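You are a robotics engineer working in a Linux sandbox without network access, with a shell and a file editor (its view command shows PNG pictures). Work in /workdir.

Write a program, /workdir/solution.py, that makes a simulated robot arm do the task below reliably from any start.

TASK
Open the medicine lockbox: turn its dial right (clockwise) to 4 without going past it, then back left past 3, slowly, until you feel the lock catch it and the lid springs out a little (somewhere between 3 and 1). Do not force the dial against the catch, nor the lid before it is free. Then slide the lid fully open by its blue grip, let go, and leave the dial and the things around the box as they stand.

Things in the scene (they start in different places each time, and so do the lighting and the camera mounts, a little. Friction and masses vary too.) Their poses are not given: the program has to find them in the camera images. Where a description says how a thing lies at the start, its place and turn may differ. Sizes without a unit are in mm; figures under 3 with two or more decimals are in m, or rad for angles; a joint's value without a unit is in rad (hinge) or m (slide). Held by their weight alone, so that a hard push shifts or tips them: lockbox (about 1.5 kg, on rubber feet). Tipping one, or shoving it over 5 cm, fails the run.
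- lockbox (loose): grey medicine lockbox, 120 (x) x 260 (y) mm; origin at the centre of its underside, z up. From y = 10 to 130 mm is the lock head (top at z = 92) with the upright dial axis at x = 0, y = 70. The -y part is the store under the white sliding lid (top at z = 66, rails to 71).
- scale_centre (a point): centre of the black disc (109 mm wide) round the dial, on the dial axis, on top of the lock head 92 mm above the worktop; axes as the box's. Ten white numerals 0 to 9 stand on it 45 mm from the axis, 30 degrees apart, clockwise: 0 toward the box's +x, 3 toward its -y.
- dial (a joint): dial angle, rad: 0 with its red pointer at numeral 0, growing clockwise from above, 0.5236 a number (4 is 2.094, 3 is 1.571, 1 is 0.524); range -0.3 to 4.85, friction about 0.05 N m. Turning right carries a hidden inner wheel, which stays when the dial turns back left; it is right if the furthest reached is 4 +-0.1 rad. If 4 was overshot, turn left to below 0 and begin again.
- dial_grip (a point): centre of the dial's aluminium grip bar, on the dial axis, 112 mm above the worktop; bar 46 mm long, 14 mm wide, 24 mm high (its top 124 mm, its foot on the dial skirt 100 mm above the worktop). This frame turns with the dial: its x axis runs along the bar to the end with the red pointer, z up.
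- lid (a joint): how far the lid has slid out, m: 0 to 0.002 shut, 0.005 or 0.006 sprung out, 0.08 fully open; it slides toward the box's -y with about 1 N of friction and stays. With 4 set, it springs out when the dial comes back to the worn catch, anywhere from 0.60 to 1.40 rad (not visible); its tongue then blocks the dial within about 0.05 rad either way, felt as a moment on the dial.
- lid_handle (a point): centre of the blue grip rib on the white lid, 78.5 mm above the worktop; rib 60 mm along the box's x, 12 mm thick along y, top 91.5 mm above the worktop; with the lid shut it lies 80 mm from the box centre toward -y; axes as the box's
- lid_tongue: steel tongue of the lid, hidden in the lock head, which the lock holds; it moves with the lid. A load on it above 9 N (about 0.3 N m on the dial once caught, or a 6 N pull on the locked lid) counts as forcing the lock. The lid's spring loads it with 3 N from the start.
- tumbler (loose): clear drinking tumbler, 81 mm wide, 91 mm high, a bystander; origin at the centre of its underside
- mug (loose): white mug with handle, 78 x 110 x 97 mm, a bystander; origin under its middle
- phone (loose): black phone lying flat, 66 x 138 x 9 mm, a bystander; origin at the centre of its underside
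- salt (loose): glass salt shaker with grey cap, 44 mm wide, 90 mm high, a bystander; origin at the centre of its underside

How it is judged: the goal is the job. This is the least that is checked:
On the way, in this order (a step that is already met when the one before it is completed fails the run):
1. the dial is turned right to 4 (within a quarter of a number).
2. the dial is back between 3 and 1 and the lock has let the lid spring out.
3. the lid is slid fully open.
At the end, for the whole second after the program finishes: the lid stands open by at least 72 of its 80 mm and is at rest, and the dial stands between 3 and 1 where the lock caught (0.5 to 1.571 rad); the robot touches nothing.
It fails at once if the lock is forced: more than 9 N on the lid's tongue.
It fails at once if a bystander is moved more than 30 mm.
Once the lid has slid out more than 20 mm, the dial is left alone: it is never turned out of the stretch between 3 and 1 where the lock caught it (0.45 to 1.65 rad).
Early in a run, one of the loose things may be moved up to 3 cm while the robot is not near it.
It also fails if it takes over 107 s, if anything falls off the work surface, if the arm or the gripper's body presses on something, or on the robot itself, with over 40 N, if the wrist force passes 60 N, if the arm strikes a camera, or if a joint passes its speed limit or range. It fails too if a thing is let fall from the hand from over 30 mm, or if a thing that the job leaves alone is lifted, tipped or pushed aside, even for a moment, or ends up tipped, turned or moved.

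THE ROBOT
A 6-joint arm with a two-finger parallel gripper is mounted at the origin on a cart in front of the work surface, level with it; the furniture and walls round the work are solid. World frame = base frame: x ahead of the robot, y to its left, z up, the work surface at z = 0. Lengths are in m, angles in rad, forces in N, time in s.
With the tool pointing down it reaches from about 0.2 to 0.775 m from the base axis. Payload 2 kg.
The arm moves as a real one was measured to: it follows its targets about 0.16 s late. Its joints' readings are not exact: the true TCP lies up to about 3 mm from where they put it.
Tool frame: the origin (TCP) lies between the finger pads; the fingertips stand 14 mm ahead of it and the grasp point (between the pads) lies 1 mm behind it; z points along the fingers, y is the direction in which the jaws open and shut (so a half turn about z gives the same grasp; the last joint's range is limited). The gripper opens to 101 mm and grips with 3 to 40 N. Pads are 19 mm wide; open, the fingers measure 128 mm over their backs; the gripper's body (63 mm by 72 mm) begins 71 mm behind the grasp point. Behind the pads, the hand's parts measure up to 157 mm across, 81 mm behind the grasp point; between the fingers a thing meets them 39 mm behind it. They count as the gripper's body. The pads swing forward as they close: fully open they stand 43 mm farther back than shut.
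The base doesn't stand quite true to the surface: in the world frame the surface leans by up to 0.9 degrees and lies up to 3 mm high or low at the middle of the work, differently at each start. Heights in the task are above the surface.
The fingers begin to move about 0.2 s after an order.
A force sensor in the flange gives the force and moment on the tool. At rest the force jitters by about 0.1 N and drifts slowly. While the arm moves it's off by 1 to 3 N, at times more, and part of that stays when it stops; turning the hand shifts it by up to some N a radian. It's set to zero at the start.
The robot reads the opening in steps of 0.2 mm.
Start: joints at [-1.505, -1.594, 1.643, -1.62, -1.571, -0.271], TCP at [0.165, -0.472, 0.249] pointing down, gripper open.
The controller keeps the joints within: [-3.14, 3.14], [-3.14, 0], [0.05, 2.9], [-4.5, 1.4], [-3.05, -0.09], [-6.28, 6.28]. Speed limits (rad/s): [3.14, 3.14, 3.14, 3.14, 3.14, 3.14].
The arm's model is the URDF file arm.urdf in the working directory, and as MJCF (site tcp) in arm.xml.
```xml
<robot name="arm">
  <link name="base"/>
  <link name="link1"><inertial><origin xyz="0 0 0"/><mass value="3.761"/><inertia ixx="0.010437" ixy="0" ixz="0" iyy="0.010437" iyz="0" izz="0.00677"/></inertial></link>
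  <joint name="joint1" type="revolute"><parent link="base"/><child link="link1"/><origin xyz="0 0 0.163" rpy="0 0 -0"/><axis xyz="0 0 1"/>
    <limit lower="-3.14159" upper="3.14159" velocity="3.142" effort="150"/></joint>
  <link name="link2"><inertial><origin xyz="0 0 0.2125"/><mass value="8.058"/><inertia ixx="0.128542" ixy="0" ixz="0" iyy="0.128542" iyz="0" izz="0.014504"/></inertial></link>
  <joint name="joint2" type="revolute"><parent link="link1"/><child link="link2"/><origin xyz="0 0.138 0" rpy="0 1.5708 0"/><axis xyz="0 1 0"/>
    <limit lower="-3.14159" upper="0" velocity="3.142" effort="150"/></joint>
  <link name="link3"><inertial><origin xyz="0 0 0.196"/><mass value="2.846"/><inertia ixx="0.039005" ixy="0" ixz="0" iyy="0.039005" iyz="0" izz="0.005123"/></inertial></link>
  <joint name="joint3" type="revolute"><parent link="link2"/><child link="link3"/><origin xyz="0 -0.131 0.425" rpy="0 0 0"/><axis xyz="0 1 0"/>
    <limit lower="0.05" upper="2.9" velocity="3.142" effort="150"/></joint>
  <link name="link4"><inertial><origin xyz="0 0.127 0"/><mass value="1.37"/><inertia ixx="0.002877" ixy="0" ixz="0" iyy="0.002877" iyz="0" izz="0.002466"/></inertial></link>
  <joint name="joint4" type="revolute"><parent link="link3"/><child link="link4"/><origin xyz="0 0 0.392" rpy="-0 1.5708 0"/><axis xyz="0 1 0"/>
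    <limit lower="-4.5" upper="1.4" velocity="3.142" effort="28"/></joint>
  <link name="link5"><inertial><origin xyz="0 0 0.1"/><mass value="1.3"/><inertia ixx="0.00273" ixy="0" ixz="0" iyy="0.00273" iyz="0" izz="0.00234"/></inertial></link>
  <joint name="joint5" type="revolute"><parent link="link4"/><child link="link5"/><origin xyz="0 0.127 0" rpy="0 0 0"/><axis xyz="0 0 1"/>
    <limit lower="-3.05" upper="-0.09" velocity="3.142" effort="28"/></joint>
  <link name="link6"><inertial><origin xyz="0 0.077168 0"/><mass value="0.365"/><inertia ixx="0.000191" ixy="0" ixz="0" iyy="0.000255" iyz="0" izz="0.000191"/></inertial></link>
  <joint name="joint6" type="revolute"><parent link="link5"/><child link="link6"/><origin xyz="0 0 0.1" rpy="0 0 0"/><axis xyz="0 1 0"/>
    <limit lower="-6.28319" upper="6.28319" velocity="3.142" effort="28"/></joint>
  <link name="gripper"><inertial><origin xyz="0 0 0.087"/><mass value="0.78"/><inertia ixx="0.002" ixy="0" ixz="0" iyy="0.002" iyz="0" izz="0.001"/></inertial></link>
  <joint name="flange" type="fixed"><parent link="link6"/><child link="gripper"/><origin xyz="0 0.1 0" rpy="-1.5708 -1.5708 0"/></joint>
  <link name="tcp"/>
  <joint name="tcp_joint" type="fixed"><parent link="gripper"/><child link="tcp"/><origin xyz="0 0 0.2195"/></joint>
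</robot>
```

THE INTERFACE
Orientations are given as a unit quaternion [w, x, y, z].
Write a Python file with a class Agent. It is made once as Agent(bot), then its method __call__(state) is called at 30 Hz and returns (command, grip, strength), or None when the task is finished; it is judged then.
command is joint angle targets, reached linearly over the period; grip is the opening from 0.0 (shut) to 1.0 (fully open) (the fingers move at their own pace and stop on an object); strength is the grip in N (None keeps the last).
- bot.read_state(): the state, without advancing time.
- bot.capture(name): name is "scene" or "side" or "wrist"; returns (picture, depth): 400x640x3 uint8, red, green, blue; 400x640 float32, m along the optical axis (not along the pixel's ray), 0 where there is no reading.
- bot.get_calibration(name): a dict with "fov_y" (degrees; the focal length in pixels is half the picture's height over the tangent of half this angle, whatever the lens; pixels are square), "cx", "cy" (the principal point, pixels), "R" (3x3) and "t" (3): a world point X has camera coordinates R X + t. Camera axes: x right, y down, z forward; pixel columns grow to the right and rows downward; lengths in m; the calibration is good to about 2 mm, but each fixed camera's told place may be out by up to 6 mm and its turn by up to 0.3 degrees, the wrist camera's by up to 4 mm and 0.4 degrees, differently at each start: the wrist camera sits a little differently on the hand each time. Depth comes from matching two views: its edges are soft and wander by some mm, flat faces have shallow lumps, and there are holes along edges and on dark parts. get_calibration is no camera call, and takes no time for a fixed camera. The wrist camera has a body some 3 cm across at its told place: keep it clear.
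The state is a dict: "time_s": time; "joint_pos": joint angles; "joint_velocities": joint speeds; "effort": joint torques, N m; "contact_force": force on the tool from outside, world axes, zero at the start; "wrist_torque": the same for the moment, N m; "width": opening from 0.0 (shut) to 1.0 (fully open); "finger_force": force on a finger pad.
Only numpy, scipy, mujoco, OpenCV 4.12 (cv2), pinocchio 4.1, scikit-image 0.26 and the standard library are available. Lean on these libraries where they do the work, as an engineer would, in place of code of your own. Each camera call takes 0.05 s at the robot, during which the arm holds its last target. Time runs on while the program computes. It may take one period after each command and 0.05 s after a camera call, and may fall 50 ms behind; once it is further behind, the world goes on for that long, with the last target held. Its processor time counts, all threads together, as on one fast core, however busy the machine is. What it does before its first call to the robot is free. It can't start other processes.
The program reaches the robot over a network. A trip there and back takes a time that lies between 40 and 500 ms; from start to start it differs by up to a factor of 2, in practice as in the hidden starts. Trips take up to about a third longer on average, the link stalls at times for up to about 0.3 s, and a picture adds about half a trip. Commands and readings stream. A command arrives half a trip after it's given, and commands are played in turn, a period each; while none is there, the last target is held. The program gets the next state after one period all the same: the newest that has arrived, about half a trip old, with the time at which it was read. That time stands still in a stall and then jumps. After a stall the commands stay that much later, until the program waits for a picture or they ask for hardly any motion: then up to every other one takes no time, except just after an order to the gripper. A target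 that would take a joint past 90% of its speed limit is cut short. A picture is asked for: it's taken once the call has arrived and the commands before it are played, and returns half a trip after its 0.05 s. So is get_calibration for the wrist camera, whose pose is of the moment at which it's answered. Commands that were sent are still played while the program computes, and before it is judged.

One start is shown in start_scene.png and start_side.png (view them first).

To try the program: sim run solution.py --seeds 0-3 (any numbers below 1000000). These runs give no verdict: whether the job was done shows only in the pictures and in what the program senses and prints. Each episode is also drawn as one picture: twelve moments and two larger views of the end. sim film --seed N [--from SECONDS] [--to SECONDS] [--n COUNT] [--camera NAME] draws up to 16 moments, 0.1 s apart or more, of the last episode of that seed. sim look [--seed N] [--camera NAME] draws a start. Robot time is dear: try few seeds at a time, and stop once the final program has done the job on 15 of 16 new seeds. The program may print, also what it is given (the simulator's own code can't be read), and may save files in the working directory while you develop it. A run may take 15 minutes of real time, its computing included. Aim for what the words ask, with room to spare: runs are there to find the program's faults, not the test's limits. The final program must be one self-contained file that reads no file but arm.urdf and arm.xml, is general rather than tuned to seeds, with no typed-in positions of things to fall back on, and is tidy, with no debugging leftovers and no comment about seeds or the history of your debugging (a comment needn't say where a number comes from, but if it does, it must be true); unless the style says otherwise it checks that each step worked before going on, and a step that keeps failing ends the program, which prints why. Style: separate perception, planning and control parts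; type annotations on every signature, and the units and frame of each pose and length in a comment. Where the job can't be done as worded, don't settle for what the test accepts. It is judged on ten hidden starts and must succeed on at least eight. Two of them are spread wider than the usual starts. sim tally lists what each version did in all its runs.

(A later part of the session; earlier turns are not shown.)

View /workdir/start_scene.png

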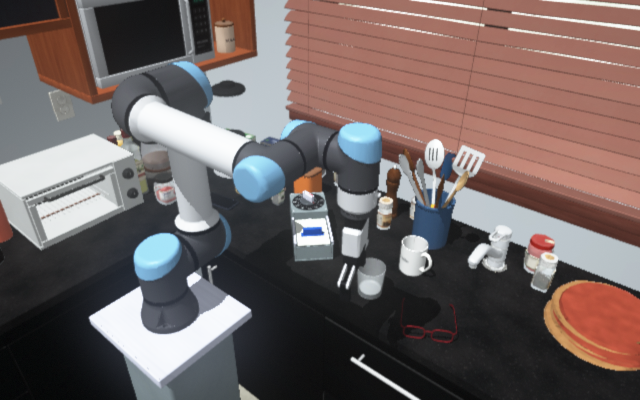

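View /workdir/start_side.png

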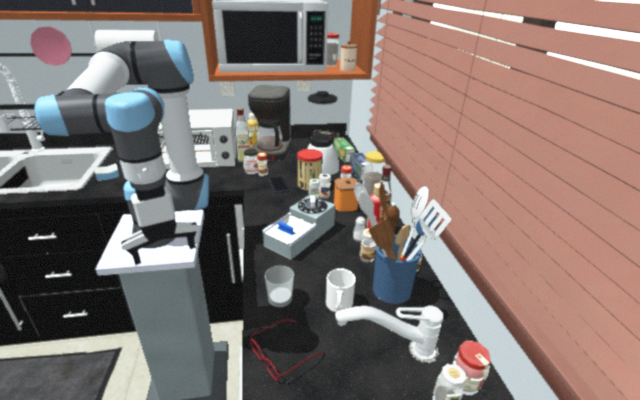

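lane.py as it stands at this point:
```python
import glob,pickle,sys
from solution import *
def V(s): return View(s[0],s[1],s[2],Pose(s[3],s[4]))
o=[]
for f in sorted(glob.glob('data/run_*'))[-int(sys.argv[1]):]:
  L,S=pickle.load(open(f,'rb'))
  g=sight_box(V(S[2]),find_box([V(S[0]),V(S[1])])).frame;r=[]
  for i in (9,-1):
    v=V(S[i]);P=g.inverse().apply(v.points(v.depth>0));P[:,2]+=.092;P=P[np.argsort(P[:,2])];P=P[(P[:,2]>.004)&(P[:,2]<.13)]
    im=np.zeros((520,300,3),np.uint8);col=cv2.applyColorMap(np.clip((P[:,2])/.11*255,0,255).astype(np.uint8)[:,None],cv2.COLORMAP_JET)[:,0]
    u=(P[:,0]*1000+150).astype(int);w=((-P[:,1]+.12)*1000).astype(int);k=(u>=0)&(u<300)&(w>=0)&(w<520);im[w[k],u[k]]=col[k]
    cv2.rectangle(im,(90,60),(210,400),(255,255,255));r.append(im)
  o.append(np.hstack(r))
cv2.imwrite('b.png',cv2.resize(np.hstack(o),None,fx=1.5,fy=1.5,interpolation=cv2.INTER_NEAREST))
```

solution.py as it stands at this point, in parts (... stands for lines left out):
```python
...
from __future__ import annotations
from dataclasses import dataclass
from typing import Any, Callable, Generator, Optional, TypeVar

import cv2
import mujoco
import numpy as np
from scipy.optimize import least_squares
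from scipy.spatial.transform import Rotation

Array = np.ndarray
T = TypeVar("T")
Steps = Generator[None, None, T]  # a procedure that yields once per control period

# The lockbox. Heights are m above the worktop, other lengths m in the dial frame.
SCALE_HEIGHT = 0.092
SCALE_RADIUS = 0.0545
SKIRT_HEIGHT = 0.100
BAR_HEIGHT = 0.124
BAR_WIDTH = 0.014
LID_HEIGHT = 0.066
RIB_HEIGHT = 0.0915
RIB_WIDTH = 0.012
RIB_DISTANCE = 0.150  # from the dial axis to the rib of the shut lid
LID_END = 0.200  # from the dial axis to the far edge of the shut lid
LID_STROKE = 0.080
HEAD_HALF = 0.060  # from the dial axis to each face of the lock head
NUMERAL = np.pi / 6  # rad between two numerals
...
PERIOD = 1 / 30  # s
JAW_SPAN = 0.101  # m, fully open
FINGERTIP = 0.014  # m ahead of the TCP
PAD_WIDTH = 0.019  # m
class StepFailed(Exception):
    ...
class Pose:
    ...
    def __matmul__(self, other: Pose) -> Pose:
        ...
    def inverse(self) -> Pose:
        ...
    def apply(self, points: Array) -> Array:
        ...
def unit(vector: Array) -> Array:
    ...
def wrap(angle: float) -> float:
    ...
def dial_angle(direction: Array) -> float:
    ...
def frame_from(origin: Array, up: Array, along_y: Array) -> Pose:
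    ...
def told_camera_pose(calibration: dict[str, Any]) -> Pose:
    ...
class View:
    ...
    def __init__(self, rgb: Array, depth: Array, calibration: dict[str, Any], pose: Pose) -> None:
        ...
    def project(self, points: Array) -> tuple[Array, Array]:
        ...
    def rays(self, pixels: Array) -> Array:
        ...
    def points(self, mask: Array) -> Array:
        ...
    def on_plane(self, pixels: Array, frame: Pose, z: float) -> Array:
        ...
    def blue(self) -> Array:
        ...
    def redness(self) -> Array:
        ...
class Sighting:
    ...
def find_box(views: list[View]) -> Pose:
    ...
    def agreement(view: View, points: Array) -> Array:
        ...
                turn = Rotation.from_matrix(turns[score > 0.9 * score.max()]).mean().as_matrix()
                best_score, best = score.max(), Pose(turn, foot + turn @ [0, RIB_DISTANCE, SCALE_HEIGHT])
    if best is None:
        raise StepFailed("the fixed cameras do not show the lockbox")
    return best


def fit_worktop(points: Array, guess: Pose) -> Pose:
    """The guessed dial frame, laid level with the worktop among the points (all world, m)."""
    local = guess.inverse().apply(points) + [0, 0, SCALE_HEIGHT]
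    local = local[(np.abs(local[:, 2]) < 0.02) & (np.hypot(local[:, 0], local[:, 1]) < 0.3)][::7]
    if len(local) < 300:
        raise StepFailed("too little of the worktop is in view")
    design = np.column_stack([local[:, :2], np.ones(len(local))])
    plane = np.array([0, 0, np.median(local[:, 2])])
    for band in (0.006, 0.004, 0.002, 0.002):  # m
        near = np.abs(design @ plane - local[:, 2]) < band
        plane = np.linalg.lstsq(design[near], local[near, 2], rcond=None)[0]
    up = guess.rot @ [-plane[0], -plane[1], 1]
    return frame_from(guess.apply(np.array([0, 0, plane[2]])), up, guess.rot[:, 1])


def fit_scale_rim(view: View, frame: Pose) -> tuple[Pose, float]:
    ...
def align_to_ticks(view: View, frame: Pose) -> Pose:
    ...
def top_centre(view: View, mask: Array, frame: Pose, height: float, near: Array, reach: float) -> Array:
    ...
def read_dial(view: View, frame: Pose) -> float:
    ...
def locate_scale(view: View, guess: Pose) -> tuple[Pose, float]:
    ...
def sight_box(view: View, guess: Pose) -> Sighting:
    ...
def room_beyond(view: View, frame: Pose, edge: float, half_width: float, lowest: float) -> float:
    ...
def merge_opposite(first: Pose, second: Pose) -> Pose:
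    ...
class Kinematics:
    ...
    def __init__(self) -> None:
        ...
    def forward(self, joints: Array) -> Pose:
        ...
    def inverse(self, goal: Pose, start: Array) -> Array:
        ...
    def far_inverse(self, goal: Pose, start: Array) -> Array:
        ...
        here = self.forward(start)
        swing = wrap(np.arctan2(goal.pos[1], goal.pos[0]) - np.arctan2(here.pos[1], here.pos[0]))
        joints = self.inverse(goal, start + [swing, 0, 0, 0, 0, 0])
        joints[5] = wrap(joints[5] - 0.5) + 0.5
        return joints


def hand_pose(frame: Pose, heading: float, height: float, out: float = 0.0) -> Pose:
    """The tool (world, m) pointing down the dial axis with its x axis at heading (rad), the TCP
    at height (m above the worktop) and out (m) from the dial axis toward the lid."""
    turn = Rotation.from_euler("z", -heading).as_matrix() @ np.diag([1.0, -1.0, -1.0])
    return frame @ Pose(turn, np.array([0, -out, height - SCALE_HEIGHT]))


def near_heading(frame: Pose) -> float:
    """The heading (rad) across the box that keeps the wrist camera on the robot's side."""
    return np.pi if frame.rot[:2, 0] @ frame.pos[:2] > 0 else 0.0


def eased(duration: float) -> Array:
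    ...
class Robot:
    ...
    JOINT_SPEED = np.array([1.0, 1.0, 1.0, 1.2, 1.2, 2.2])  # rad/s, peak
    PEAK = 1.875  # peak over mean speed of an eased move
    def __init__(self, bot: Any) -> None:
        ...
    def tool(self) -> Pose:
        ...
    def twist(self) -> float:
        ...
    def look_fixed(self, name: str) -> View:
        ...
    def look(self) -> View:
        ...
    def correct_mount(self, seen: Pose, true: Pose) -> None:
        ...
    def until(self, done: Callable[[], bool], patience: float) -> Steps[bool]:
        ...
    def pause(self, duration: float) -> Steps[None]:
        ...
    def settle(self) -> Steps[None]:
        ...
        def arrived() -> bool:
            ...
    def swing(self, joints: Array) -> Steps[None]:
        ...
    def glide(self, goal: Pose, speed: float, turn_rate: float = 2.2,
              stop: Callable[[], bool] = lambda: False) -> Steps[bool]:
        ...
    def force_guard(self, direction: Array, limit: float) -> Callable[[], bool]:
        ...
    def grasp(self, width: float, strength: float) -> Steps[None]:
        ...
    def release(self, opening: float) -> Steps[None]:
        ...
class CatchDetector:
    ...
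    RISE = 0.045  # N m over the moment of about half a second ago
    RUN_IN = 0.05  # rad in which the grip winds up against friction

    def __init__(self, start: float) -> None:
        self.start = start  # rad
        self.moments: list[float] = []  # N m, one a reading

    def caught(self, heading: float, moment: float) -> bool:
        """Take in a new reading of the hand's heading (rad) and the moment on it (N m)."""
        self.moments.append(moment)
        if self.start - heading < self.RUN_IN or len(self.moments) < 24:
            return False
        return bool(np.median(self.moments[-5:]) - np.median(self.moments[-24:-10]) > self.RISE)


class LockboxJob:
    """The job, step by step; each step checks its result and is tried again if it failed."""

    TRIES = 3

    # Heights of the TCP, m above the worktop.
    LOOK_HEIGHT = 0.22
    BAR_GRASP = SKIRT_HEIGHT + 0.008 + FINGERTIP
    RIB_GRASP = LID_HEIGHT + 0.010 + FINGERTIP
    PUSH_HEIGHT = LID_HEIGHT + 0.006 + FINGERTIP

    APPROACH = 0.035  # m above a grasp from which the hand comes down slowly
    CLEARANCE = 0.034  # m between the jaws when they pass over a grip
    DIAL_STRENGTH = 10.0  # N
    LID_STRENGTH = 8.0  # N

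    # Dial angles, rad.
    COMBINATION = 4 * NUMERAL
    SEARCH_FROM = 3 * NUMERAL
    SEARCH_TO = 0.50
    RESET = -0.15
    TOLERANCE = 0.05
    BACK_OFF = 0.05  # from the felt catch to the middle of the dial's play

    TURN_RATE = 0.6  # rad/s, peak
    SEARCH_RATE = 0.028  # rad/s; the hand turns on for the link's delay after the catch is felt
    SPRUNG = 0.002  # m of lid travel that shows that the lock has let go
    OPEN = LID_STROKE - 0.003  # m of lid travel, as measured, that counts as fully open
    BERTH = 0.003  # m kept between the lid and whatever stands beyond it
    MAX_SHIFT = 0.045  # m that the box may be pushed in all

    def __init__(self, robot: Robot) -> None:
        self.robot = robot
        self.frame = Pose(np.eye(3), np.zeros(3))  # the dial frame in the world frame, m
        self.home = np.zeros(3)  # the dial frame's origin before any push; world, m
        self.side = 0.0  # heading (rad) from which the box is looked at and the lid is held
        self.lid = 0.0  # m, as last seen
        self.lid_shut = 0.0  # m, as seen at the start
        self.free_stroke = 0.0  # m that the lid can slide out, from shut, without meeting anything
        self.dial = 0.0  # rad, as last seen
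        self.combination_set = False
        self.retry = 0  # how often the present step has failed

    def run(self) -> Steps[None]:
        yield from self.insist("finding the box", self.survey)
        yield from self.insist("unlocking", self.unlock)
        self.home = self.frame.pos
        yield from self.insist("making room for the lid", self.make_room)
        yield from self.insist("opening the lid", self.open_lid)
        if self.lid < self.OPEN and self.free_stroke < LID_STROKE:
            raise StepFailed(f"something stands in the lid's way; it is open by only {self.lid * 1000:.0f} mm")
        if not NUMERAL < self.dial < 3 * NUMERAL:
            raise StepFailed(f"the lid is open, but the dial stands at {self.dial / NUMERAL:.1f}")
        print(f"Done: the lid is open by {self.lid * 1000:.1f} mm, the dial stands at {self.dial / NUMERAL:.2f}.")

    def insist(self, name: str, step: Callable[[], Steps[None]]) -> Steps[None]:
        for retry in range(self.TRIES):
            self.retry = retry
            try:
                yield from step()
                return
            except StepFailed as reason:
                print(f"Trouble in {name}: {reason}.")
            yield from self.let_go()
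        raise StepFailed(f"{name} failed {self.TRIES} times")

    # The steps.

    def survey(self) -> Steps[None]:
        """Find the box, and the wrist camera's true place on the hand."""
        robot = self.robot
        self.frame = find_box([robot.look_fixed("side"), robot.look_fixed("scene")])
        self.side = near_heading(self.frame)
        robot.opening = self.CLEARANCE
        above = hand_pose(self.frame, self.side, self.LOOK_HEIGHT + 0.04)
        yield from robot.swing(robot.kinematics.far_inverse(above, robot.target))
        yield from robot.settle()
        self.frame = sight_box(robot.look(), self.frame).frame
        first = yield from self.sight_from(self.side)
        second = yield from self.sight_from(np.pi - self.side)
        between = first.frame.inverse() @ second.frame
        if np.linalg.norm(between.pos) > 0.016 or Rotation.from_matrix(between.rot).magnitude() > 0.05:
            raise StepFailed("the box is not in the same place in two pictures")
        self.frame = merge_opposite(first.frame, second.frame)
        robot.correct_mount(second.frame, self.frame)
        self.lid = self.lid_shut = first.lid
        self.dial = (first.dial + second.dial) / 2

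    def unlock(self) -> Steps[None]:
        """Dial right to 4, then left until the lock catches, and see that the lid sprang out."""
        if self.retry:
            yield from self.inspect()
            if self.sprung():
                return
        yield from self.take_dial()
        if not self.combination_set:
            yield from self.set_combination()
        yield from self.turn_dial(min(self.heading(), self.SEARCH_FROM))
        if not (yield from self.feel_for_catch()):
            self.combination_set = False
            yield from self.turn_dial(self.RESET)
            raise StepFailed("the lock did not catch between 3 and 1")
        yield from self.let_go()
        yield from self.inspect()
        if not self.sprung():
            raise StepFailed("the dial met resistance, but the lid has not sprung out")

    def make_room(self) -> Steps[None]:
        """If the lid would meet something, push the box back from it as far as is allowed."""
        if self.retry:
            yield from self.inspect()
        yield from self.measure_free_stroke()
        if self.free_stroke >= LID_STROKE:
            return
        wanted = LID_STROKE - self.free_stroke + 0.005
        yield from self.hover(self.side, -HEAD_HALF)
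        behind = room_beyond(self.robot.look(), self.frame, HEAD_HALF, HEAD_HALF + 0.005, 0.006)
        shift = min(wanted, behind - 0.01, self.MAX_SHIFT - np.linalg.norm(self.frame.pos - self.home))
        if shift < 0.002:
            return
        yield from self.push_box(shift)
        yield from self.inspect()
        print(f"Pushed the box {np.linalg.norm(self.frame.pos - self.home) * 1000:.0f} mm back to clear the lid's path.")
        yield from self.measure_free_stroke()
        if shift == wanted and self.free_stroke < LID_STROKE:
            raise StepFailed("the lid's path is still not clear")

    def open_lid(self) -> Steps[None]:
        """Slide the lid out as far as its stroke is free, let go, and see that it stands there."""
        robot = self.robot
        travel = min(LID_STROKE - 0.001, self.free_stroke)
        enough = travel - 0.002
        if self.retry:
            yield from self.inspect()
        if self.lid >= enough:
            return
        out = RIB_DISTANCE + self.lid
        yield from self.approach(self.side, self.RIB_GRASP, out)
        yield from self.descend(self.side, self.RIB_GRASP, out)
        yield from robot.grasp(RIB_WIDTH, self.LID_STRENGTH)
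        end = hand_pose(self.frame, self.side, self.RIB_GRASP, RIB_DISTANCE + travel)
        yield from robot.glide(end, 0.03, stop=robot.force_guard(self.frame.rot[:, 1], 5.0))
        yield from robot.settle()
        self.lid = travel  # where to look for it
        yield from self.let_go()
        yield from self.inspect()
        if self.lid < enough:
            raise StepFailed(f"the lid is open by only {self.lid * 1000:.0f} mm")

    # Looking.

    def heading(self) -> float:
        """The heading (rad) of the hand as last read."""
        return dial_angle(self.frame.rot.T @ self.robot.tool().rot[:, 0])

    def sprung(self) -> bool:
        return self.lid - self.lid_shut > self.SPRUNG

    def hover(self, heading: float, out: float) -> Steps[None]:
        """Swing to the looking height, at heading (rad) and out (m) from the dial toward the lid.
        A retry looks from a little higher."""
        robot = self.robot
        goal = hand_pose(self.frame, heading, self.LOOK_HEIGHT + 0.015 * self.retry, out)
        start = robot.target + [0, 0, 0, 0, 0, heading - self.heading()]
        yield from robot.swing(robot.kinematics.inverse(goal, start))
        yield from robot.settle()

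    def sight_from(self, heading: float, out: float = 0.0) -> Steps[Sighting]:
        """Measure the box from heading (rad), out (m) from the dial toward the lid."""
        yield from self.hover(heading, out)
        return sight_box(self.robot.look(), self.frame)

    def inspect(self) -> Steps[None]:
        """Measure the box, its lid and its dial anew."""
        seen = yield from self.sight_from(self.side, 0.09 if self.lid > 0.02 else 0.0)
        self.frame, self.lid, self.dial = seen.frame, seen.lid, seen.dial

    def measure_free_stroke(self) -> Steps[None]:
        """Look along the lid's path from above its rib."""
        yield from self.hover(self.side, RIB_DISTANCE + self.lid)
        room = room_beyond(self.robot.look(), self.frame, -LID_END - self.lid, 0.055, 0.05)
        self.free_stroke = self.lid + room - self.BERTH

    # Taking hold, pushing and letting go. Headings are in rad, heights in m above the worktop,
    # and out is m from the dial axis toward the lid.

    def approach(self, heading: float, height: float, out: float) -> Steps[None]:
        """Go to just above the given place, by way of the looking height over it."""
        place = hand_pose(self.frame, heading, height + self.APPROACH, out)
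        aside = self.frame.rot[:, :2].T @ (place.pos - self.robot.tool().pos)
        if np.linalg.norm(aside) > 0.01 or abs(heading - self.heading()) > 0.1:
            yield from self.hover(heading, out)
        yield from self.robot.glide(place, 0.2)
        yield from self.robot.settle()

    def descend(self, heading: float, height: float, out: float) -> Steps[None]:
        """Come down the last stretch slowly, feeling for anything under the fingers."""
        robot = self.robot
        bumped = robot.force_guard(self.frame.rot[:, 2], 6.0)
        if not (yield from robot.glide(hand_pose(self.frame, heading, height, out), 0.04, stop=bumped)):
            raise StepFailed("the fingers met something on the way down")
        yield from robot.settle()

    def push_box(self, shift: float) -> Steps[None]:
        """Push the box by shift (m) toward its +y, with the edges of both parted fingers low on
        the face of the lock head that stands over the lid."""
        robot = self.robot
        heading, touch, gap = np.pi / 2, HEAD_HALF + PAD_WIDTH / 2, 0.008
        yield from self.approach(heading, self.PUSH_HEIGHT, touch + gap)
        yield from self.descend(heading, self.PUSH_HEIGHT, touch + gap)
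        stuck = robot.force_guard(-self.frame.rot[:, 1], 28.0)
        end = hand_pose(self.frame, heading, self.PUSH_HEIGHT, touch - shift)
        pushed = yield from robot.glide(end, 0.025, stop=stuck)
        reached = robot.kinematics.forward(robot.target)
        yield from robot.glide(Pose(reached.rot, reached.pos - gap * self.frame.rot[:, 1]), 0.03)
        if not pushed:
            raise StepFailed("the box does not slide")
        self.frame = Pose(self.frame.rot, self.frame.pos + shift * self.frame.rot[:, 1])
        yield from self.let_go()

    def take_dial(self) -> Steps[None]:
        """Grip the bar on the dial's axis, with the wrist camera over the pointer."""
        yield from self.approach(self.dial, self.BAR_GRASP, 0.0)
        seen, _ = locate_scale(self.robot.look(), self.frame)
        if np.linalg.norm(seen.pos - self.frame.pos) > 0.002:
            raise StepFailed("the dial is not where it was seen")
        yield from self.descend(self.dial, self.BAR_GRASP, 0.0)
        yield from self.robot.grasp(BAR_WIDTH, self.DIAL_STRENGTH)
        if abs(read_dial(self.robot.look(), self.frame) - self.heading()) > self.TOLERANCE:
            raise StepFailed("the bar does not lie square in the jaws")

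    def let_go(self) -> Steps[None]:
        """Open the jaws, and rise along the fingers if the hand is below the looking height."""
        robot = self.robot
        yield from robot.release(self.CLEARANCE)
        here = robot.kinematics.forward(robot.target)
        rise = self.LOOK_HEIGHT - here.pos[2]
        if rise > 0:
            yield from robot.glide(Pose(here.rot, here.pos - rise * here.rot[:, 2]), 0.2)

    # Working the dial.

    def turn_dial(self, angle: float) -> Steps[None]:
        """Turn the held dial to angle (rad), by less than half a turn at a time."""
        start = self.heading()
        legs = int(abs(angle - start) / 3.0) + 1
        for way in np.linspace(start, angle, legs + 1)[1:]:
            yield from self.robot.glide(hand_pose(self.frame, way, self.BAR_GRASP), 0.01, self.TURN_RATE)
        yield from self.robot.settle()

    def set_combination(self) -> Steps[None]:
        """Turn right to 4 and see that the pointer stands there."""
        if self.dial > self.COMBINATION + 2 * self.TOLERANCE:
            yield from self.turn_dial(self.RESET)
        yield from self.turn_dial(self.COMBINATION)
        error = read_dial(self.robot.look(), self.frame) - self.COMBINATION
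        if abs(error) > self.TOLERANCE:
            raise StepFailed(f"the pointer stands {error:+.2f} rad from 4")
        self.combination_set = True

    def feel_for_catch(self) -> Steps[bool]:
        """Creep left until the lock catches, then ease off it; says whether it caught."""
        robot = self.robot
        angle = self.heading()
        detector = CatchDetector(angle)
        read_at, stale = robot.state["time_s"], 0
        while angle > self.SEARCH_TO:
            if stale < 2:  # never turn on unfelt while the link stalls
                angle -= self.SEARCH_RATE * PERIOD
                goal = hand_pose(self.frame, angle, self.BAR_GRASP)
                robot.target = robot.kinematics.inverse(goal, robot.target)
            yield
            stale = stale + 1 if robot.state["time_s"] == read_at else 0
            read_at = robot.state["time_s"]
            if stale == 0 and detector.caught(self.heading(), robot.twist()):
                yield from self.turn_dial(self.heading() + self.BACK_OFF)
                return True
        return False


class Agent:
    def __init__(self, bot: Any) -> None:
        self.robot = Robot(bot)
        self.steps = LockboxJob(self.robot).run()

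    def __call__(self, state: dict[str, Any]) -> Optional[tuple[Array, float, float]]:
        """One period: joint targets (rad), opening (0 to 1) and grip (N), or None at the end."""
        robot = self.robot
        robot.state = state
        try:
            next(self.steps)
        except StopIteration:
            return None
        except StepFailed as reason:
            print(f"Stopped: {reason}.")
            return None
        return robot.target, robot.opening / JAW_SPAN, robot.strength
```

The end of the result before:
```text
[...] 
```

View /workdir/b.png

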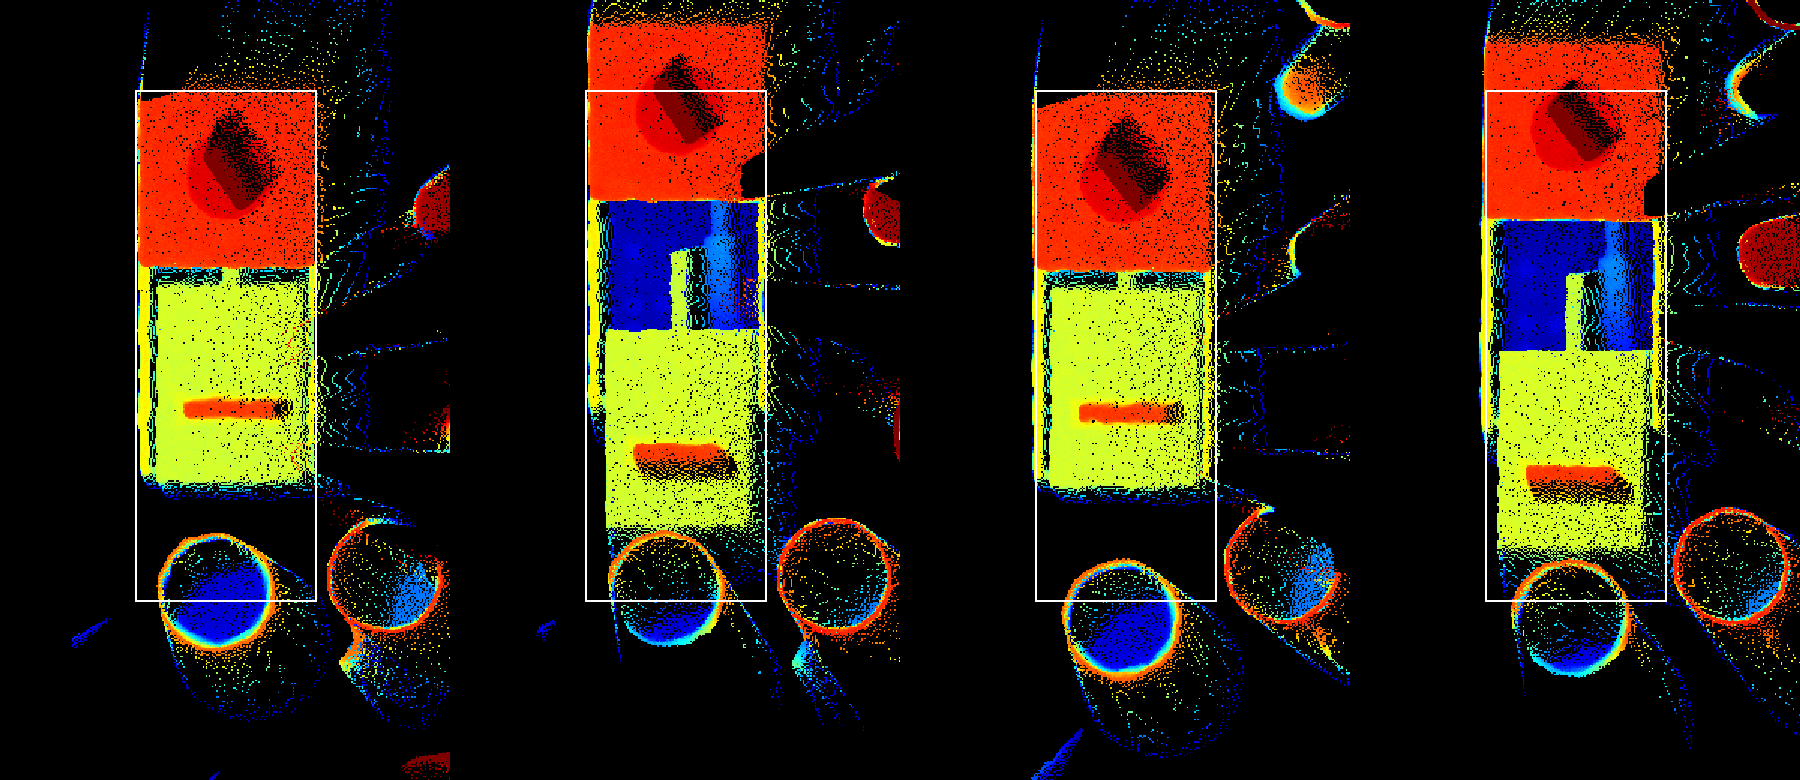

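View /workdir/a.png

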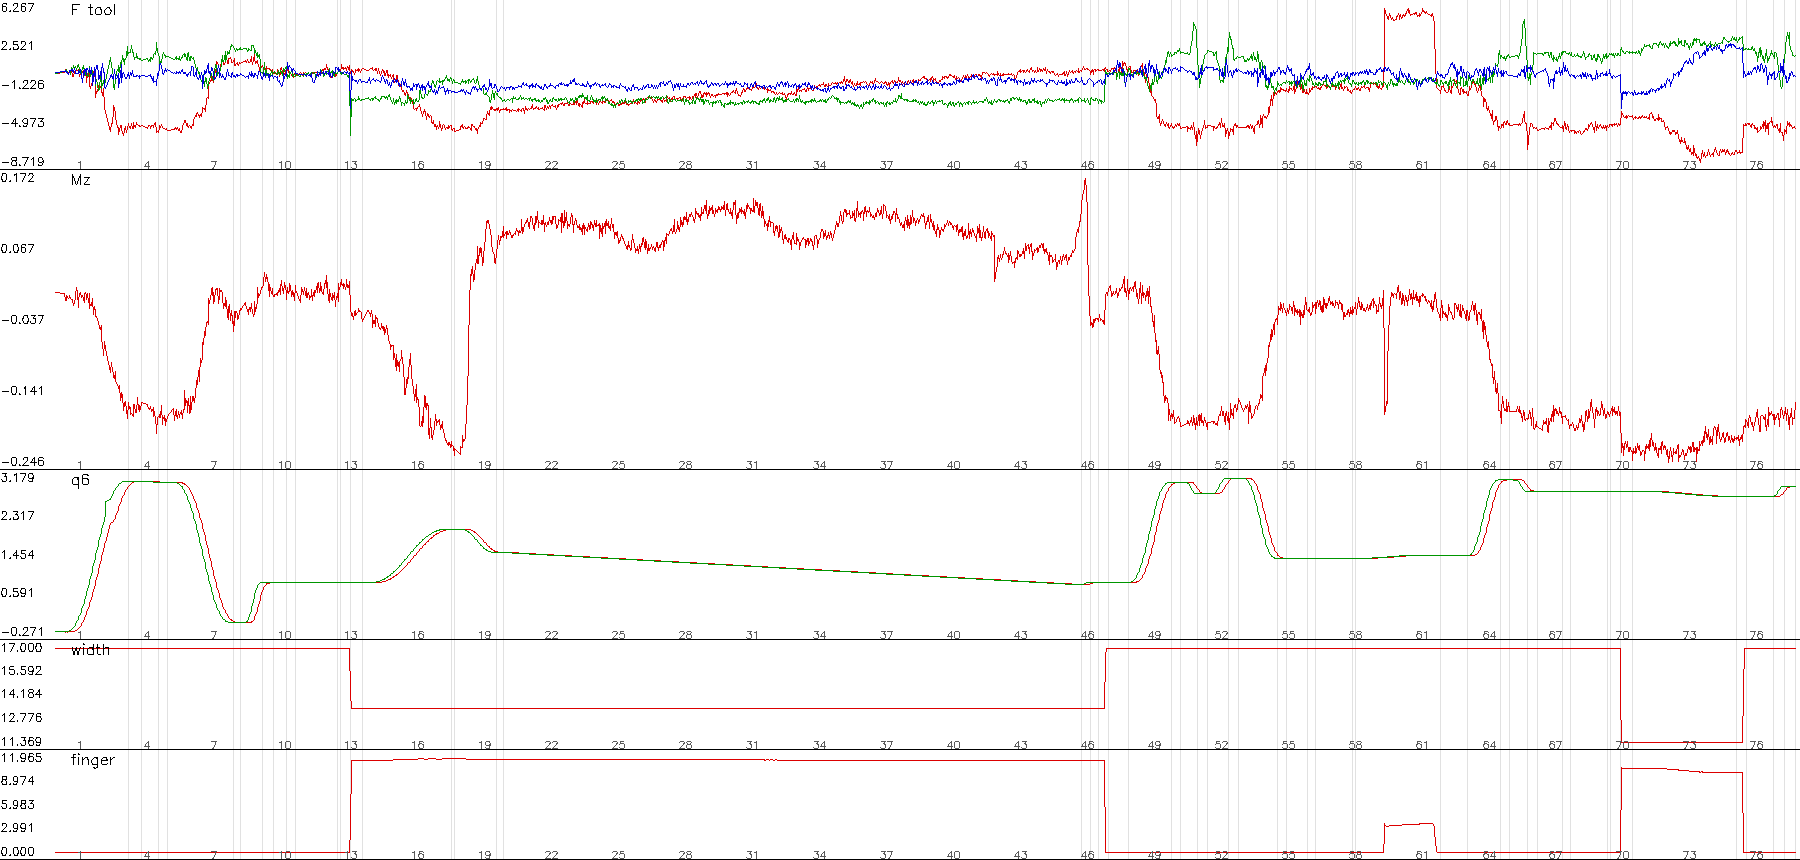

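```bash
cd /workdir; cat > clr.py <<'E'
import glob,pickle,sys
from solution import *
from scipy.spatial import cKDTree
np.set_printoptions(precision=3,suppress=True)
def V(s): return View(s[0],s[1],s[2],Pose(s[3],s[4]))
K=Kinematics()
for f in sorted(glob.glob('data/run_*'))[-int(sys.argv[1]):]:
  L,S=pickle.load(open(f,'rb'))
  P=np.vstack([V(s).points(s[1]>0) for s in S[:2]]);P=P[(P[:,2]>.14)&(P[:,0]>.45)&(P[:,2]<.6)]
  t=cKDTree(P);P=P[t.query(P,6)[0][:,-1]<.009];t=cKDTree(P)
  T=[K.forward(l[0]['joint_pos']) for l in L];o=[]
  for nm,pts in(('cam',[[.0908,-.0075,-.1605]]),('axis',[[0,0,-z] for z in np.arange(.06,.32,.02)])):
    W=np.array([x.apply(np.array(pts)) for x in T]);d,j=t.query(W);i=np.unravel_index(d.argmin(),d.shape)
    o.append(f'{nm} {d.min()*1e3:.0f} at {W[i]} to {P[j[i]]} {L[i[0]][3][-40:]}')
  print(*o,sep=' | ')
im=np.zeros((700,900,3),np.uint8);P=P[np.argsort(P[:,2])];P=P[P[:,2]<.4]
col=cv2.applyColorMap(np.clip((P[:,2]-.14)/.22*255,0,255).astype(np.uint8)[:,None],cv2.COLORMAP_JET)[:,0]
for p,c in zip(P,col):cv2.circle(im,(int((.4-p[1])*1000),int((1-p[0])*1000)),2,c.tolist(),-1)
for x in T[::3]:
  p=x.apply(np.array([.0908,-.0075,-.1605]))
  if p[2]<.33:cv2.circle(im,(int((.4-p[1])*1000),int((1-p[0])*1000)),1,(255,255,255),-1)
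cv2.imwrite('b.png',im)
E
python clr.py 4
```

View /workdir/b.png

```text
cam 140 at [ 0.552 -0.191  0.283] to [ 0.636 -0.298  0.312] insist/unlock/feel_for_catch | axis 141 at [ 0.488 -0.341  0.32 ] to [ 0.628 -0.359  0.318] /open_lid/inspect/sight_from/hover/swing
cam 68 at [ 0.634 -0.217  0.317] to [ 0.645 -0.284  0.317] insist/unlock/let_go/glide | axis 85 at [ 0.557 -0.254  0.324] to [ 0.636 -0.286  0.319] id/inspect/sight_from/hover/settle/until
cam 36 at [ 0.611 -0.258  0.311] to [ 0.638 -0.283  0.313] insist/unlock/let_go/glide | axis 77 at [ 0.564 -0.263  0.32 ] to [ 0.638 -0.283  0.313] insist/make_room/hover/swing
cam 68 at [ 0.635 -0.217  0.317] to [ 0.645 -0.284  0.317] insist/unlock/let_go/glide | axis 84 at [ 0.561 -0.248  0.325] to [ 0.636 -0.286  0.319] insist/make_room/hover/swing
```

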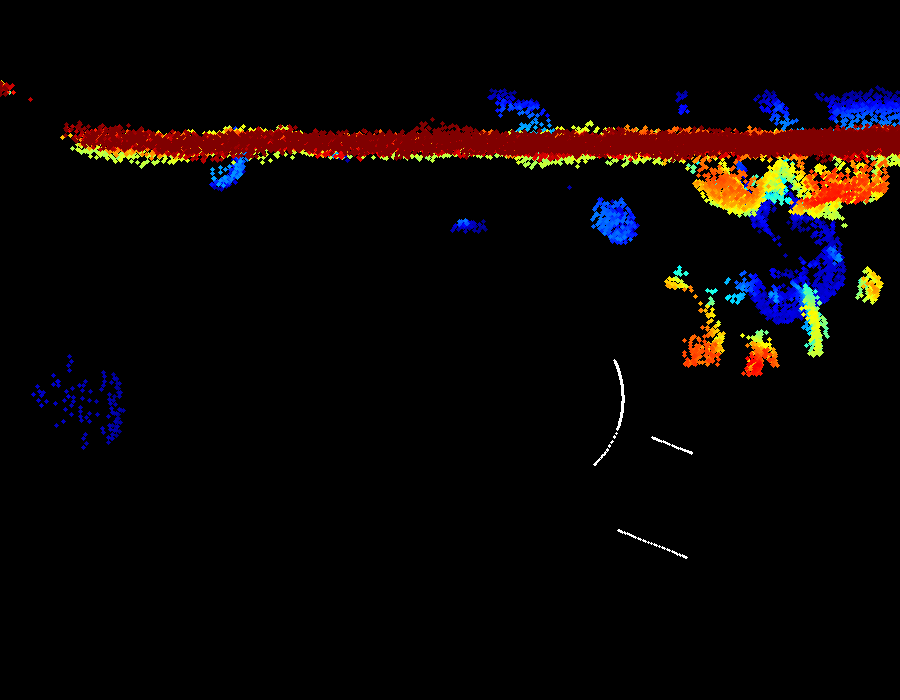

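```bash
cd /workdir; python - <<'E'
s=open('solution.py').read()
def rep(a,b):
    global s
    assert s.count(a)==1,a
    s=s.replace(a,b)
rep('from scipy.spatial.transform','from scipy.spatial import cKDTree\nfrom scipy.spatial.transform')
rep('''def fit_worktop(''','''def find_clutter(views: list[View], centre: Array) -> Array:
    """Points (world, m) of the things round centre (world, m) that stand taller than the box."""
    points = np.vstack([view.points(view.depth < 2.5) for view in views])
    points = points[(points[:, 2] > 0.15) & (points[:, 2] < 0.55)]
    points = points[np.linalg.norm(points[:, :2] - centre[:2], axis=1) < 0.4]
    sixth_nearest = cKDTree(points).query(points, [6])[0][:, 0]
    return points[sixth_nearest < 0.009]  # without the stray points along depth edges


def fit_worktop(''')
a=s.index('def hand_pose');b=s.index('def near_heading')
s=s[:a]+'''def hand_pose(frame: Pose, heading: float, height: float, out: float = 0.0, lean: float = 0.0) -> Pose:
    """The tool (world, m) pointing down the dial axis with its x axis at heading (rad), the TCP
    at height (m above the worktop) and out (m) from the dial axis toward the lid. The wrist
    leans toward the heading by lean (rad)."""
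    turn = Rotation.from_euler("ZY", [-heading, lean]).as_matrix() @ np.diag([1.0, -1.0, -1.0])
    return frame @ Pose(turn, np.array([0, -out, height - SCALE_HEIGHT]))


def backed(tool: Pose, distance: float) -> Pose:
    """The tool pose (world, m) drawn back along the fingers by distance (m)."""
    return Pose(tool.rot, tool.pos - distance * tool.rot[:, 2])


def roomiest(paths: list[list[Pose]], clutter: Array, camera: Array) -> int:
    """The index of the first path that keeps well clear of the clutter, else of the clearest.

    The paths are tool poses and the clutter is points (world, m); camera is the wrist camera's
    place in the tool frame (m). The way in and out along the fingers counts as well.
    """
    ample, hand_radius, camera_radius = 0.04, 0.05, 0.03  # m
    hand = [(0, 0, -back) for back in np.arange(0.06, 0.36, 0.02)]
    lens = [camera - [0, 0, back] for back in np.arange(0, 0.12, 0.02)]
    balls = np.array(hand + lens)
    radii = np.repeat([hand_radius, camera_radius], [len(hand), len(lens)])
    tree = cKDTree(clutter)
    gaps = [min(np.min(tree.query(tool.apply(balls))[0] - radii) for tool in path) for path in paths]
    return int(np.argmax(np.minimum(gaps, ample)))


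'''+s[b:]
a=s.index('class LockboxJob');b=s.index('class Agent')
s=s[:a]+'''class LockboxJob:
    """The job, step by step; each step checks its result and is tried again if it failed."""

    TRIES = 3

    # Heights of the TCP, m above the worktop.
    LOOK_HEIGHT = 0.22
    BAR_GRASP = SKIRT_HEIGHT + 0.008 + FINGERTIP
    RIB_GRASP = LID_HEIGHT + 0.011 + FINGERTIP
    PUSH_HEIGHT = LID_HEIGHT + 0.006 + FINGERTIP

    OVERVIEW = 0.085  # m from the dial toward the lid, where the dial and the lid's path are in view
    APPROACH = 0.035  # m before a grasp from which the hand comes down slowly
    CLEARANCE = 0.034  # m between the jaws when they pass over a grip
    LEANS = (0.0, 0.15, 0.30, 0.45)  # rad, the choices for the hand on the lid
    DIAL_STRENGTH = 10.0  # N
    LID_STRENGTH = 8.0  # N

    # Dial angles, rad.
    COMBINATION = 4 * NUMERAL
    SEARCH_FROM = 3 * NUMERAL
    SEARCH_TO = 0.50
    RESET = -0.15
    TOLERANCE = 0.05
    BACK_OFF = 0.05  # from the felt catch to the middle of the dial's play

    TURN_RATE = 0.6  # rad/s, peak
    SEARCH_RATE = 0.028  # rad/s; the hand turns on for the link's delay after the catch is felt
    SPRUNG = 0.002  # m of lid travel that shows that the lock has let go
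    OPEN = LID_STROKE - 0.003  # m of lid travel, as measured, that counts as fully open
    BERTH = 0.003  # m kept between the lid and whatever stands beyond it
    MAX_SHIFT = 0.045  # m that the box may be pushed in all

    def __init__(self, robot: Robot) -> None:
        self.robot = robot
        self.clutter: Optional[Array] = None  # points of tall things; world, m
        self.frame = Pose(np.eye(3), np.zeros(3))  # the dial frame in the world frame, m
        self.home = np.zeros(3)  # its origin before any push; world, m
        self.side = 0.0  # heading (rad) from which the box is looked at and the lid is held
        self.flip = 0.0  # rad from the dial's angle to the heading of the hand on it: 0 or pi
        self.dial = 0.0  # rad, as last seen
        self.lid = 0.0  # m slid out, as last seen
        self.lid_shut = 0.0  # m, as seen at the start
        self.free_stroke = 0.0  # m that the lid can slide out, from shut, without meeting anything
        self.combination_set = False
        self.retry = 0  # how often the present step has failed

    def run(self) -> Steps[None]:
        yield from self.insist("finding the box", self.survey)
        yield from self.insist("unlocking", self.unlock)
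        self.home = self.frame.pos
        yield from self.insist("making room for the lid", self.make_room)
        yield from self.insist("opening the lid", self.open_lid)
        if self.lid < self.OPEN:
            raise StepFailed(f"something stands in the lid's way; it is open by only {self.lid * 1000:.0f} mm")
        if not NUMERAL < self.dial < 3 * NUMERAL:
            raise StepFailed(f"the lid is open, but the dial stands at {self.dial / NUMERAL:.1f}")
        print(f"Done: the lid is open by {self.lid * 1000:.1f} mm, the dial stands at {self.dial / NUMERAL:.2f}.")

    def insist(self, name: str, step: Callable[[], Steps[None]]) -> Steps[None]:
        for retry in range(self.TRIES):
            self.retry = retry
            try:
                yield from step()
                return
            except StepFailed as reason:
                print(f"Trouble in {name}: {reason}.")
            yield from self.let_go()
        raise StepFailed(f"{name} failed {self.TRIES} times")

    # The steps.

    def survey(self) -> Steps[None]:
        """Find the box, and the wrist camera's true place on the hand."""
        robot = self.robot
        views = [robot.look_fixed("side"), robot.look_fixed("scene")]
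        self.frame = find_box(views)
        if self.clutter is None:  # only while the arm is still out of the way
            self.clutter = find_clutter(views, self.frame.pos)
        self.side = near_heading(self.frame)
        robot.opening = self.CLEARANCE
        above = hand_pose(self.frame, self.side, self.LOOK_HEIGHT + 0.04)
        yield from robot.swing(robot.kinematics.far_inverse(above, robot.target))
        yield from robot.settle()
        self.frame = sight_box(robot.look(), self.frame).frame
        first = sight_box((yield from self.look_from(self.side, 0.0)), self.frame)
        second = sight_box((yield from self.look_from(np.pi - self.side, 0.0)), self.frame)
        between = first.frame.inverse() @ second.frame
        if np.linalg.norm(between.pos) > 0.016 or Rotation.from_matrix(between.rot).magnitude() > 0.05:
            raise StepFailed("the box is not in the same place in two pictures")
        self.frame = merge_opposite(first.frame, second.frame)
        robot.correct_mount(second.frame, self.frame)
        self.lid = self.lid_shut = first.lid
        self.dial = (first.dial + second.dial) / 2

    def unlock(self) -> Steps[None]:
        """Dial right to 4, then left until the lock catches, and see that the lid sprang out."""
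        if self.retry:
            yield from self.inspect(0.0)
        if not self.sprung():
            yield from self.take_dial()
            if not self.combination_set:
                yield from self.set_combination()
            yield from self.turn_dial(min(self.held_angle(), self.SEARCH_FROM))
            if not (yield from self.feel_for_catch()):
                self.combination_set = False
                yield from self.turn_dial(self.RESET)
                raise StepFailed("the lock did not catch between 3 and 1")
            yield from self.let_go()
        yield from self.inspect(self.OVERVIEW)
        if not self.sprung():
            raise StepFailed("the dial met resistance, but the lid has not sprung out")

    def make_room(self) -> Steps[None]:
        """If the lid would meet something, push the box back from it as far as is allowed."""
        if self.retry:
            yield from self.inspect(self.OVERVIEW)
        if self.free_stroke >= LID_STROKE:
            return
        wanted = LID_STROKE - self.free_stroke + 0.005
        view = yield from self.look_from(self.side, -HEAD_HALF)
        behind = room_beyond(view, self.frame, HEAD_HALF, HEAD_HALF + 0.005, 0.006)
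        shift = min(wanted, behind - 0.01, self.MAX_SHIFT - np.linalg.norm(self.frame.pos - self.home))
        if shift < 0.002:
            return
        yield from self.push_box(shift)
        yield from self.inspect(self.OVERVIEW)
        moved = np.linalg.norm(self.frame.pos - self.home)
        print(f"Pushed the box {moved * 1000:.0f} mm back to clear the lid's path.")
        if shift == wanted and self.free_stroke < LID_STROKE:
            raise StepFailed("the lid's path is still not clear")

    def open_lid(self) -> Steps[None]:
        """Slide the lid out as far as its stroke is free, let go, and see that it stands there."""
        robot = self.robot
        if self.retry:
            yield from self.inspect(self.OVERVIEW)
        travel = min(LID_STROKE - 0.001, self.free_stroke)
        enough = travel - 0.002
        if self.lid >= enough:
            return
        outs = RIB_DISTANCE + np.linspace(self.lid, travel, 5)
        pulls = [[hand_pose(self.frame, self.side, self.RIB_GRASP, out, lean) for out in outs]
                 for lean in self.LEANS]
        pull = pulls[roomiest(pulls, self.clutter, robot.mount.pos)]
        yield from self.approach(pull[0])
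        yield from self.descend(pull[0])
        yield from robot.grasp(RIB_WIDTH, self.LID_STRENGTH)
        yield from robot.glide(pull[-1], 0.03, stop=robot.force_guard(self.frame.rot[:, 1], 5.0))
        yield from robot.settle()
        yield from self.let_go()
        yield from self.inspect(self.OVERVIEW)
        if self.lid < enough:
            raise StepFailed(f"the lid is open by only {self.lid * 1000:.0f} mm")

    # Looking.

    def sprung(self) -> bool:
        return self.lid - self.lid_shut > self.SPRUNG

    def look_from(self, heading: float, out: float) -> Steps[View]:
        """A wrist picture from heading (rad), out (m) from the dial toward the lid. A retry looks
        from a little higher."""
        yield from self.hover(hand_pose(self.frame, heading, self.LOOK_HEIGHT + 0.015 * self.retry, out))
        return self.robot.look()

    def inspect(self, out: float) -> Steps[None]:
        """Measure the box, its dial, its lid and the lid's path from out (m) toward the lid."""
        view = yield from self.look_from(self.side, out)
        seen = sight_box(view, self.frame)
        self.frame, self.lid, self.dial = seen.frame, seen.lid, seen.dial
        room = room_beyond(view, self.frame, -LID_END - self.lid, 0.055, 0.05)
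        self.free_stroke = self.lid + room - self.BERTH

    # Moving about the box. Places are tool poses in the world frame, m.

    def heading(self, place: Pose) -> float:
        """The heading (rad) of the hand at place."""
        return dial_angle(self.frame.rot.T @ place.rot[:, 0])

    def hover(self, place: Pose) -> Steps[None]:
        """Swing to a place above the box, turning the hand the way its heading runs."""
        robot = self.robot
        turn = self.heading(place) - self.heading(robot.tool())
        yield from robot.swing(robot.kinematics.inverse(place, robot.target + [0, 0, 0, 0, 0, turn]))
        yield from robot.settle()

    def approach(self, place: Pose) -> Steps[None]:
        """Come along the fingers from the looking height to just before place."""
        yield from self.hover(backed(place, self.LOOK_HEIGHT - place.pos[2]))
        yield from self.robot.glide(backed(place, self.APPROACH), 0.2)
        yield from self.robot.settle()

    def descend(self, place: Pose) -> Steps[None]:
        """Come down the last stretch slowly, feeling for anything under the fingers."""
        robot = self.robot
        if not (yield from robot.glide(place, 0.04, stop=robot.force_guard(-place.rot[:, 2], 6.0))):
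            raise StepFailed("the fingers met something on the way down")
        yield from robot.settle()

    def let_go(self) -> Steps[None]:
        """Open the jaws, and draw back along the fingers if the hand is below the looking height."""
        robot = self.robot
        yield from robot.release(self.CLEARANCE)
        here = robot.kinematics.forward(robot.target)
        if here.pos[2] < self.LOOK_HEIGHT:
            yield from robot.glide(backed(here, self.LOOK_HEIGHT - here.pos[2]), 0.2)

    def push_box(self, shift: float) -> Steps[None]:
        """Push the box by shift (m) toward its +y, with the edges of both parted fingers low on
        the face of the lock head that stands over the lid."""
        robot = self.robot
        touch, gap = HEAD_HALF + PAD_WIDTH / 2, 0.008  # m
        pushes = [[hand_pose(self.frame, heading, self.PUSH_HEIGHT, out) for out in (touch + gap, touch - shift)]
                  for heading in (np.pi / 2, 3 * np.pi / 2)]
        start, end = pushes[roomiest(pushes, self.clutter, robot.mount.pos)]
        back = self.frame.rot[:, 1]
        yield from self.approach(start)
        yield from self.descend(start)
        pushed = yield from robot.glide(end, 0.025, stop=robot.force_guard(-back, 25.0))
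        reached = robot.kinematics.forward(robot.target)
        yield from robot.glide(Pose(reached.rot, reached.pos - gap * back), 0.03)
        if not pushed:
            raise StepFailed("the box does not slide")
        self.frame = Pose(self.frame.rot, self.frame.pos + shift * back)
        yield from self.let_go()

    # Working the dial.

    def dial_pose(self, angle: float) -> Pose:
        """The tool (world, m) on the dial's bar at angle (rad)."""
        return hand_pose(self.frame, angle + self.flip, self.BAR_GRASP)

    def held_angle(self) -> float:
        """The angle (rad) of the held dial, from the hand as last read."""
        return dial_angle(self.frame.rot.T @ self.robot.tool().rot[:, 0] * np.cos(self.flip))

    def take_dial(self) -> Steps[None]:
        """Grip the bar on the dial's axis, with the wrist camera over the end that has room."""
        robot = self.robot
        flips = (0.0, np.pi) if not self.overshot() else (0.0,)  # within the last joint's range
        angles = np.linspace(min(self.dial, self.SEARCH_TO), self.COMBINATION, 12)
        sweeps = [[hand_pose(self.frame, angle + flip, self.BAR_GRASP) for angle in angles] for flip in flips]
        self.flip = flips[roomiest(sweeps, self.clutter, robot.mount.pos)]
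        place = self.dial_pose(self.dial)
        yield from self.approach(place)
        seen, _ = locate_scale(robot.look(), self.frame)
        if np.linalg.norm(seen.pos - self.frame.pos) > 0.002:
            raise StepFailed("the dial is not where it was seen")
        yield from self.descend(place)
        yield from robot.grasp(BAR_WIDTH, self.DIAL_STRENGTH)
        if abs(read_dial(robot.look(), self.frame) - self.held_angle()) > self.TOLERANCE:
            raise StepFailed("the bar does not lie square in the jaws")

    def overshot(self) -> bool:
        return self.dial > self.COMBINATION + 2 * self.TOLERANCE

    def turn_dial(self, angle: float) -> Steps[None]:
        """Turn the held dial to angle (rad), by less than half a turn at a time."""
        start = self.held_angle()
        legs = int(abs(angle - start) / 3.0) + 1
        for way in np.linspace(start, angle, legs + 1)[1:]:
            yield from self.robot.glide(self.dial_pose(way), 0.01, self.TURN_RATE)
        yield from self.robot.settle()

    def set_combination(self) -> Steps[None]:
        """Turn right to 4 and see that the pointer stands there."""
        if self.overshot():
            yield from self.turn_dial(self.RESET)
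        yield from self.turn_dial(self.COMBINATION)
        error = read_dial(self.robot.look(), self.frame) - self.COMBINATION
        if abs(error) > self.TOLERANCE:
            raise StepFailed(f"the pointer stands {error:+.2f} rad from 4")
        self.combination_set = True

    def feel_for_catch(self) -> Steps[bool]:
        """Creep left until the lock catches, then ease off it; says whether it caught."""
        robot = self.robot
        angle = self.held_angle()
        detector = CatchDetector(angle)
        read_at, stale = robot.state["time_s"], 0
        while angle > self.SEARCH_TO:
            if stale < 2:  # never turn on unfelt while the link stalls
                angle -= self.SEARCH_RATE * PERIOD
                robot.target = robot.kinematics.inverse(self.dial_pose(angle), robot.target)
            yield
            stale = stale + 1 if robot.state["time_s"] == read_at else 0
            read_at = robot.state["time_s"]
            if stale == 0 and detector.caught(self.held_angle(), robot.twist()):
                yield from self.turn_dial(self.held_angle() + self.BACK_OFF)
                return True
        return False


'''+s[b:]
rep('''    def caught(self, heading: float, moment: float) -> bool:
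        """Take in a new reading of the hand's heading (rad) and the moment on it (N m)."""''','''    def caught(self, angle: float, moment: float) -> bool:
        """Take in a new reading of the dial's angle (rad) and the moment on the hand (N m)."""''')
rep("self.start - heading <","self.start - angle <")
open('solution.py','w').write(s)
E
python - <<'E'
import glob,pickle,time
from solution import *
def V(s): return View(s[0],s[1],s[2],Pose(s[3],s[4]))
L,S=pickle.load(open(sorted(glob.glob('data/run_*'))[-2],'rb'))
vs=[V(S[0]),V(S[1])];g=find_box(vs);t=time.time();C=find_clutter(vs,g.pos);print(len(C),time.time()-t,g.pos)
cam=np.array([.09,-.007,-.16])
print(roomiest([[hand_pose(g,a+f,.122) for a in np.linspace(.5,2.1,12)] for f in(0,np.pi)],C,cam),time.time()-t)
print(roomiest([[g]],np.zeros((0,3)),cam), cKDTree(np.zeros((0,3))).query(np.zeros((0,3)),[6])[0].shape)
p=hand_pose(g,np.pi,.09,.15,.45);print(backed(p,.2).pos-p.pos)
E
cat solution.py logtail.py > dev.py; sim run dev.py --seeds 38,46,51; python clr.py 3; python lane.py 3
```

```text
24606 0.2831606864929199 [ 0.56446175 -0.1832898   0.092     ]
1 0.2928602695465088
0 (0, 1)
[-0.08624887  0.01135488  0.18008942]
seed 38: ran (48.88 s, 0.58 s of it while the program computed)
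  peaks (forces smoothed over 0.04 s; joint_speed as a share of its limit): {'wrist_N': 3.76, 'joint_speed': 0.68}
  printed:
    Done: the lid is open by 79.7 mm, the dial stands at 2.56.
    data/run_1799219745.13_2259.pkl
seed 46: ran (75.76 s, 0.38 s of it while the program computed)
  peaks (forces smoothed over 0.04 s; joint_speed as a share of its limit): {'wrist_N': 7.05, 'joint_speed': 0.69}
  printed:
    Pushed the box 7 mm back to clear the lid's path.
    Done: the lid is open by 79.2 mm, the dial stands at 1.70.
    data/run_1799219811.59_2260.pkl
seed 51: ran (77.2 s, 0.32 s of it while the program computed)
  peaks (forces smoothed over 0.04 s; joint_speed as a share of its limit): {'wrist_N': 6.16, 'joint_speed': 0.69}
  printed:
    Pushed the box 44 mm back to clear the lid's path.
    Done: the lid is open by 80.1 mm, the dial stands at 1.92.
    data/run_1799219813.26_2263.pkl
seed 38 drawn, picture: /workdir/pics/film_49_38.png
seed 46 drawn, picture: /workdir/pics/film_49_46.png
seed 51 drawn, picture: /workdir/pics/film_49_51.png
3 run
cam 143 at [ 0.582 -0.177  0.383] to [ 0.645 -0.292  0.324] ist/unlock/inspect/look_from/hover/swing | axis 87 at [ 0.561 -0.267  0.292] to [ 0.641 -0.298  0.306] t/open_lid/inspect/look_from/hover/swing
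cam 73 at [ 0.578 -0.244  0.318] to [ 0.64  -0.282  0.317] insist/make_room/push_box/approach/glide | axis 109 at [ 0.536 -0.257  0.292] to [ 0.639 -0.288  0.307] t/open_lid/inspect/look_from/hover/swing
cam 73 at [ 0.619 -0.253  0.38 ] to [ 0.639 -0.289  0.319] insist/survey/look_from/hover/swing | axis 86 at [ 0.557 -0.255  0.314] to [ 0.638 -0.283  0.313] insist/make_room/push_box/approach/glide
```

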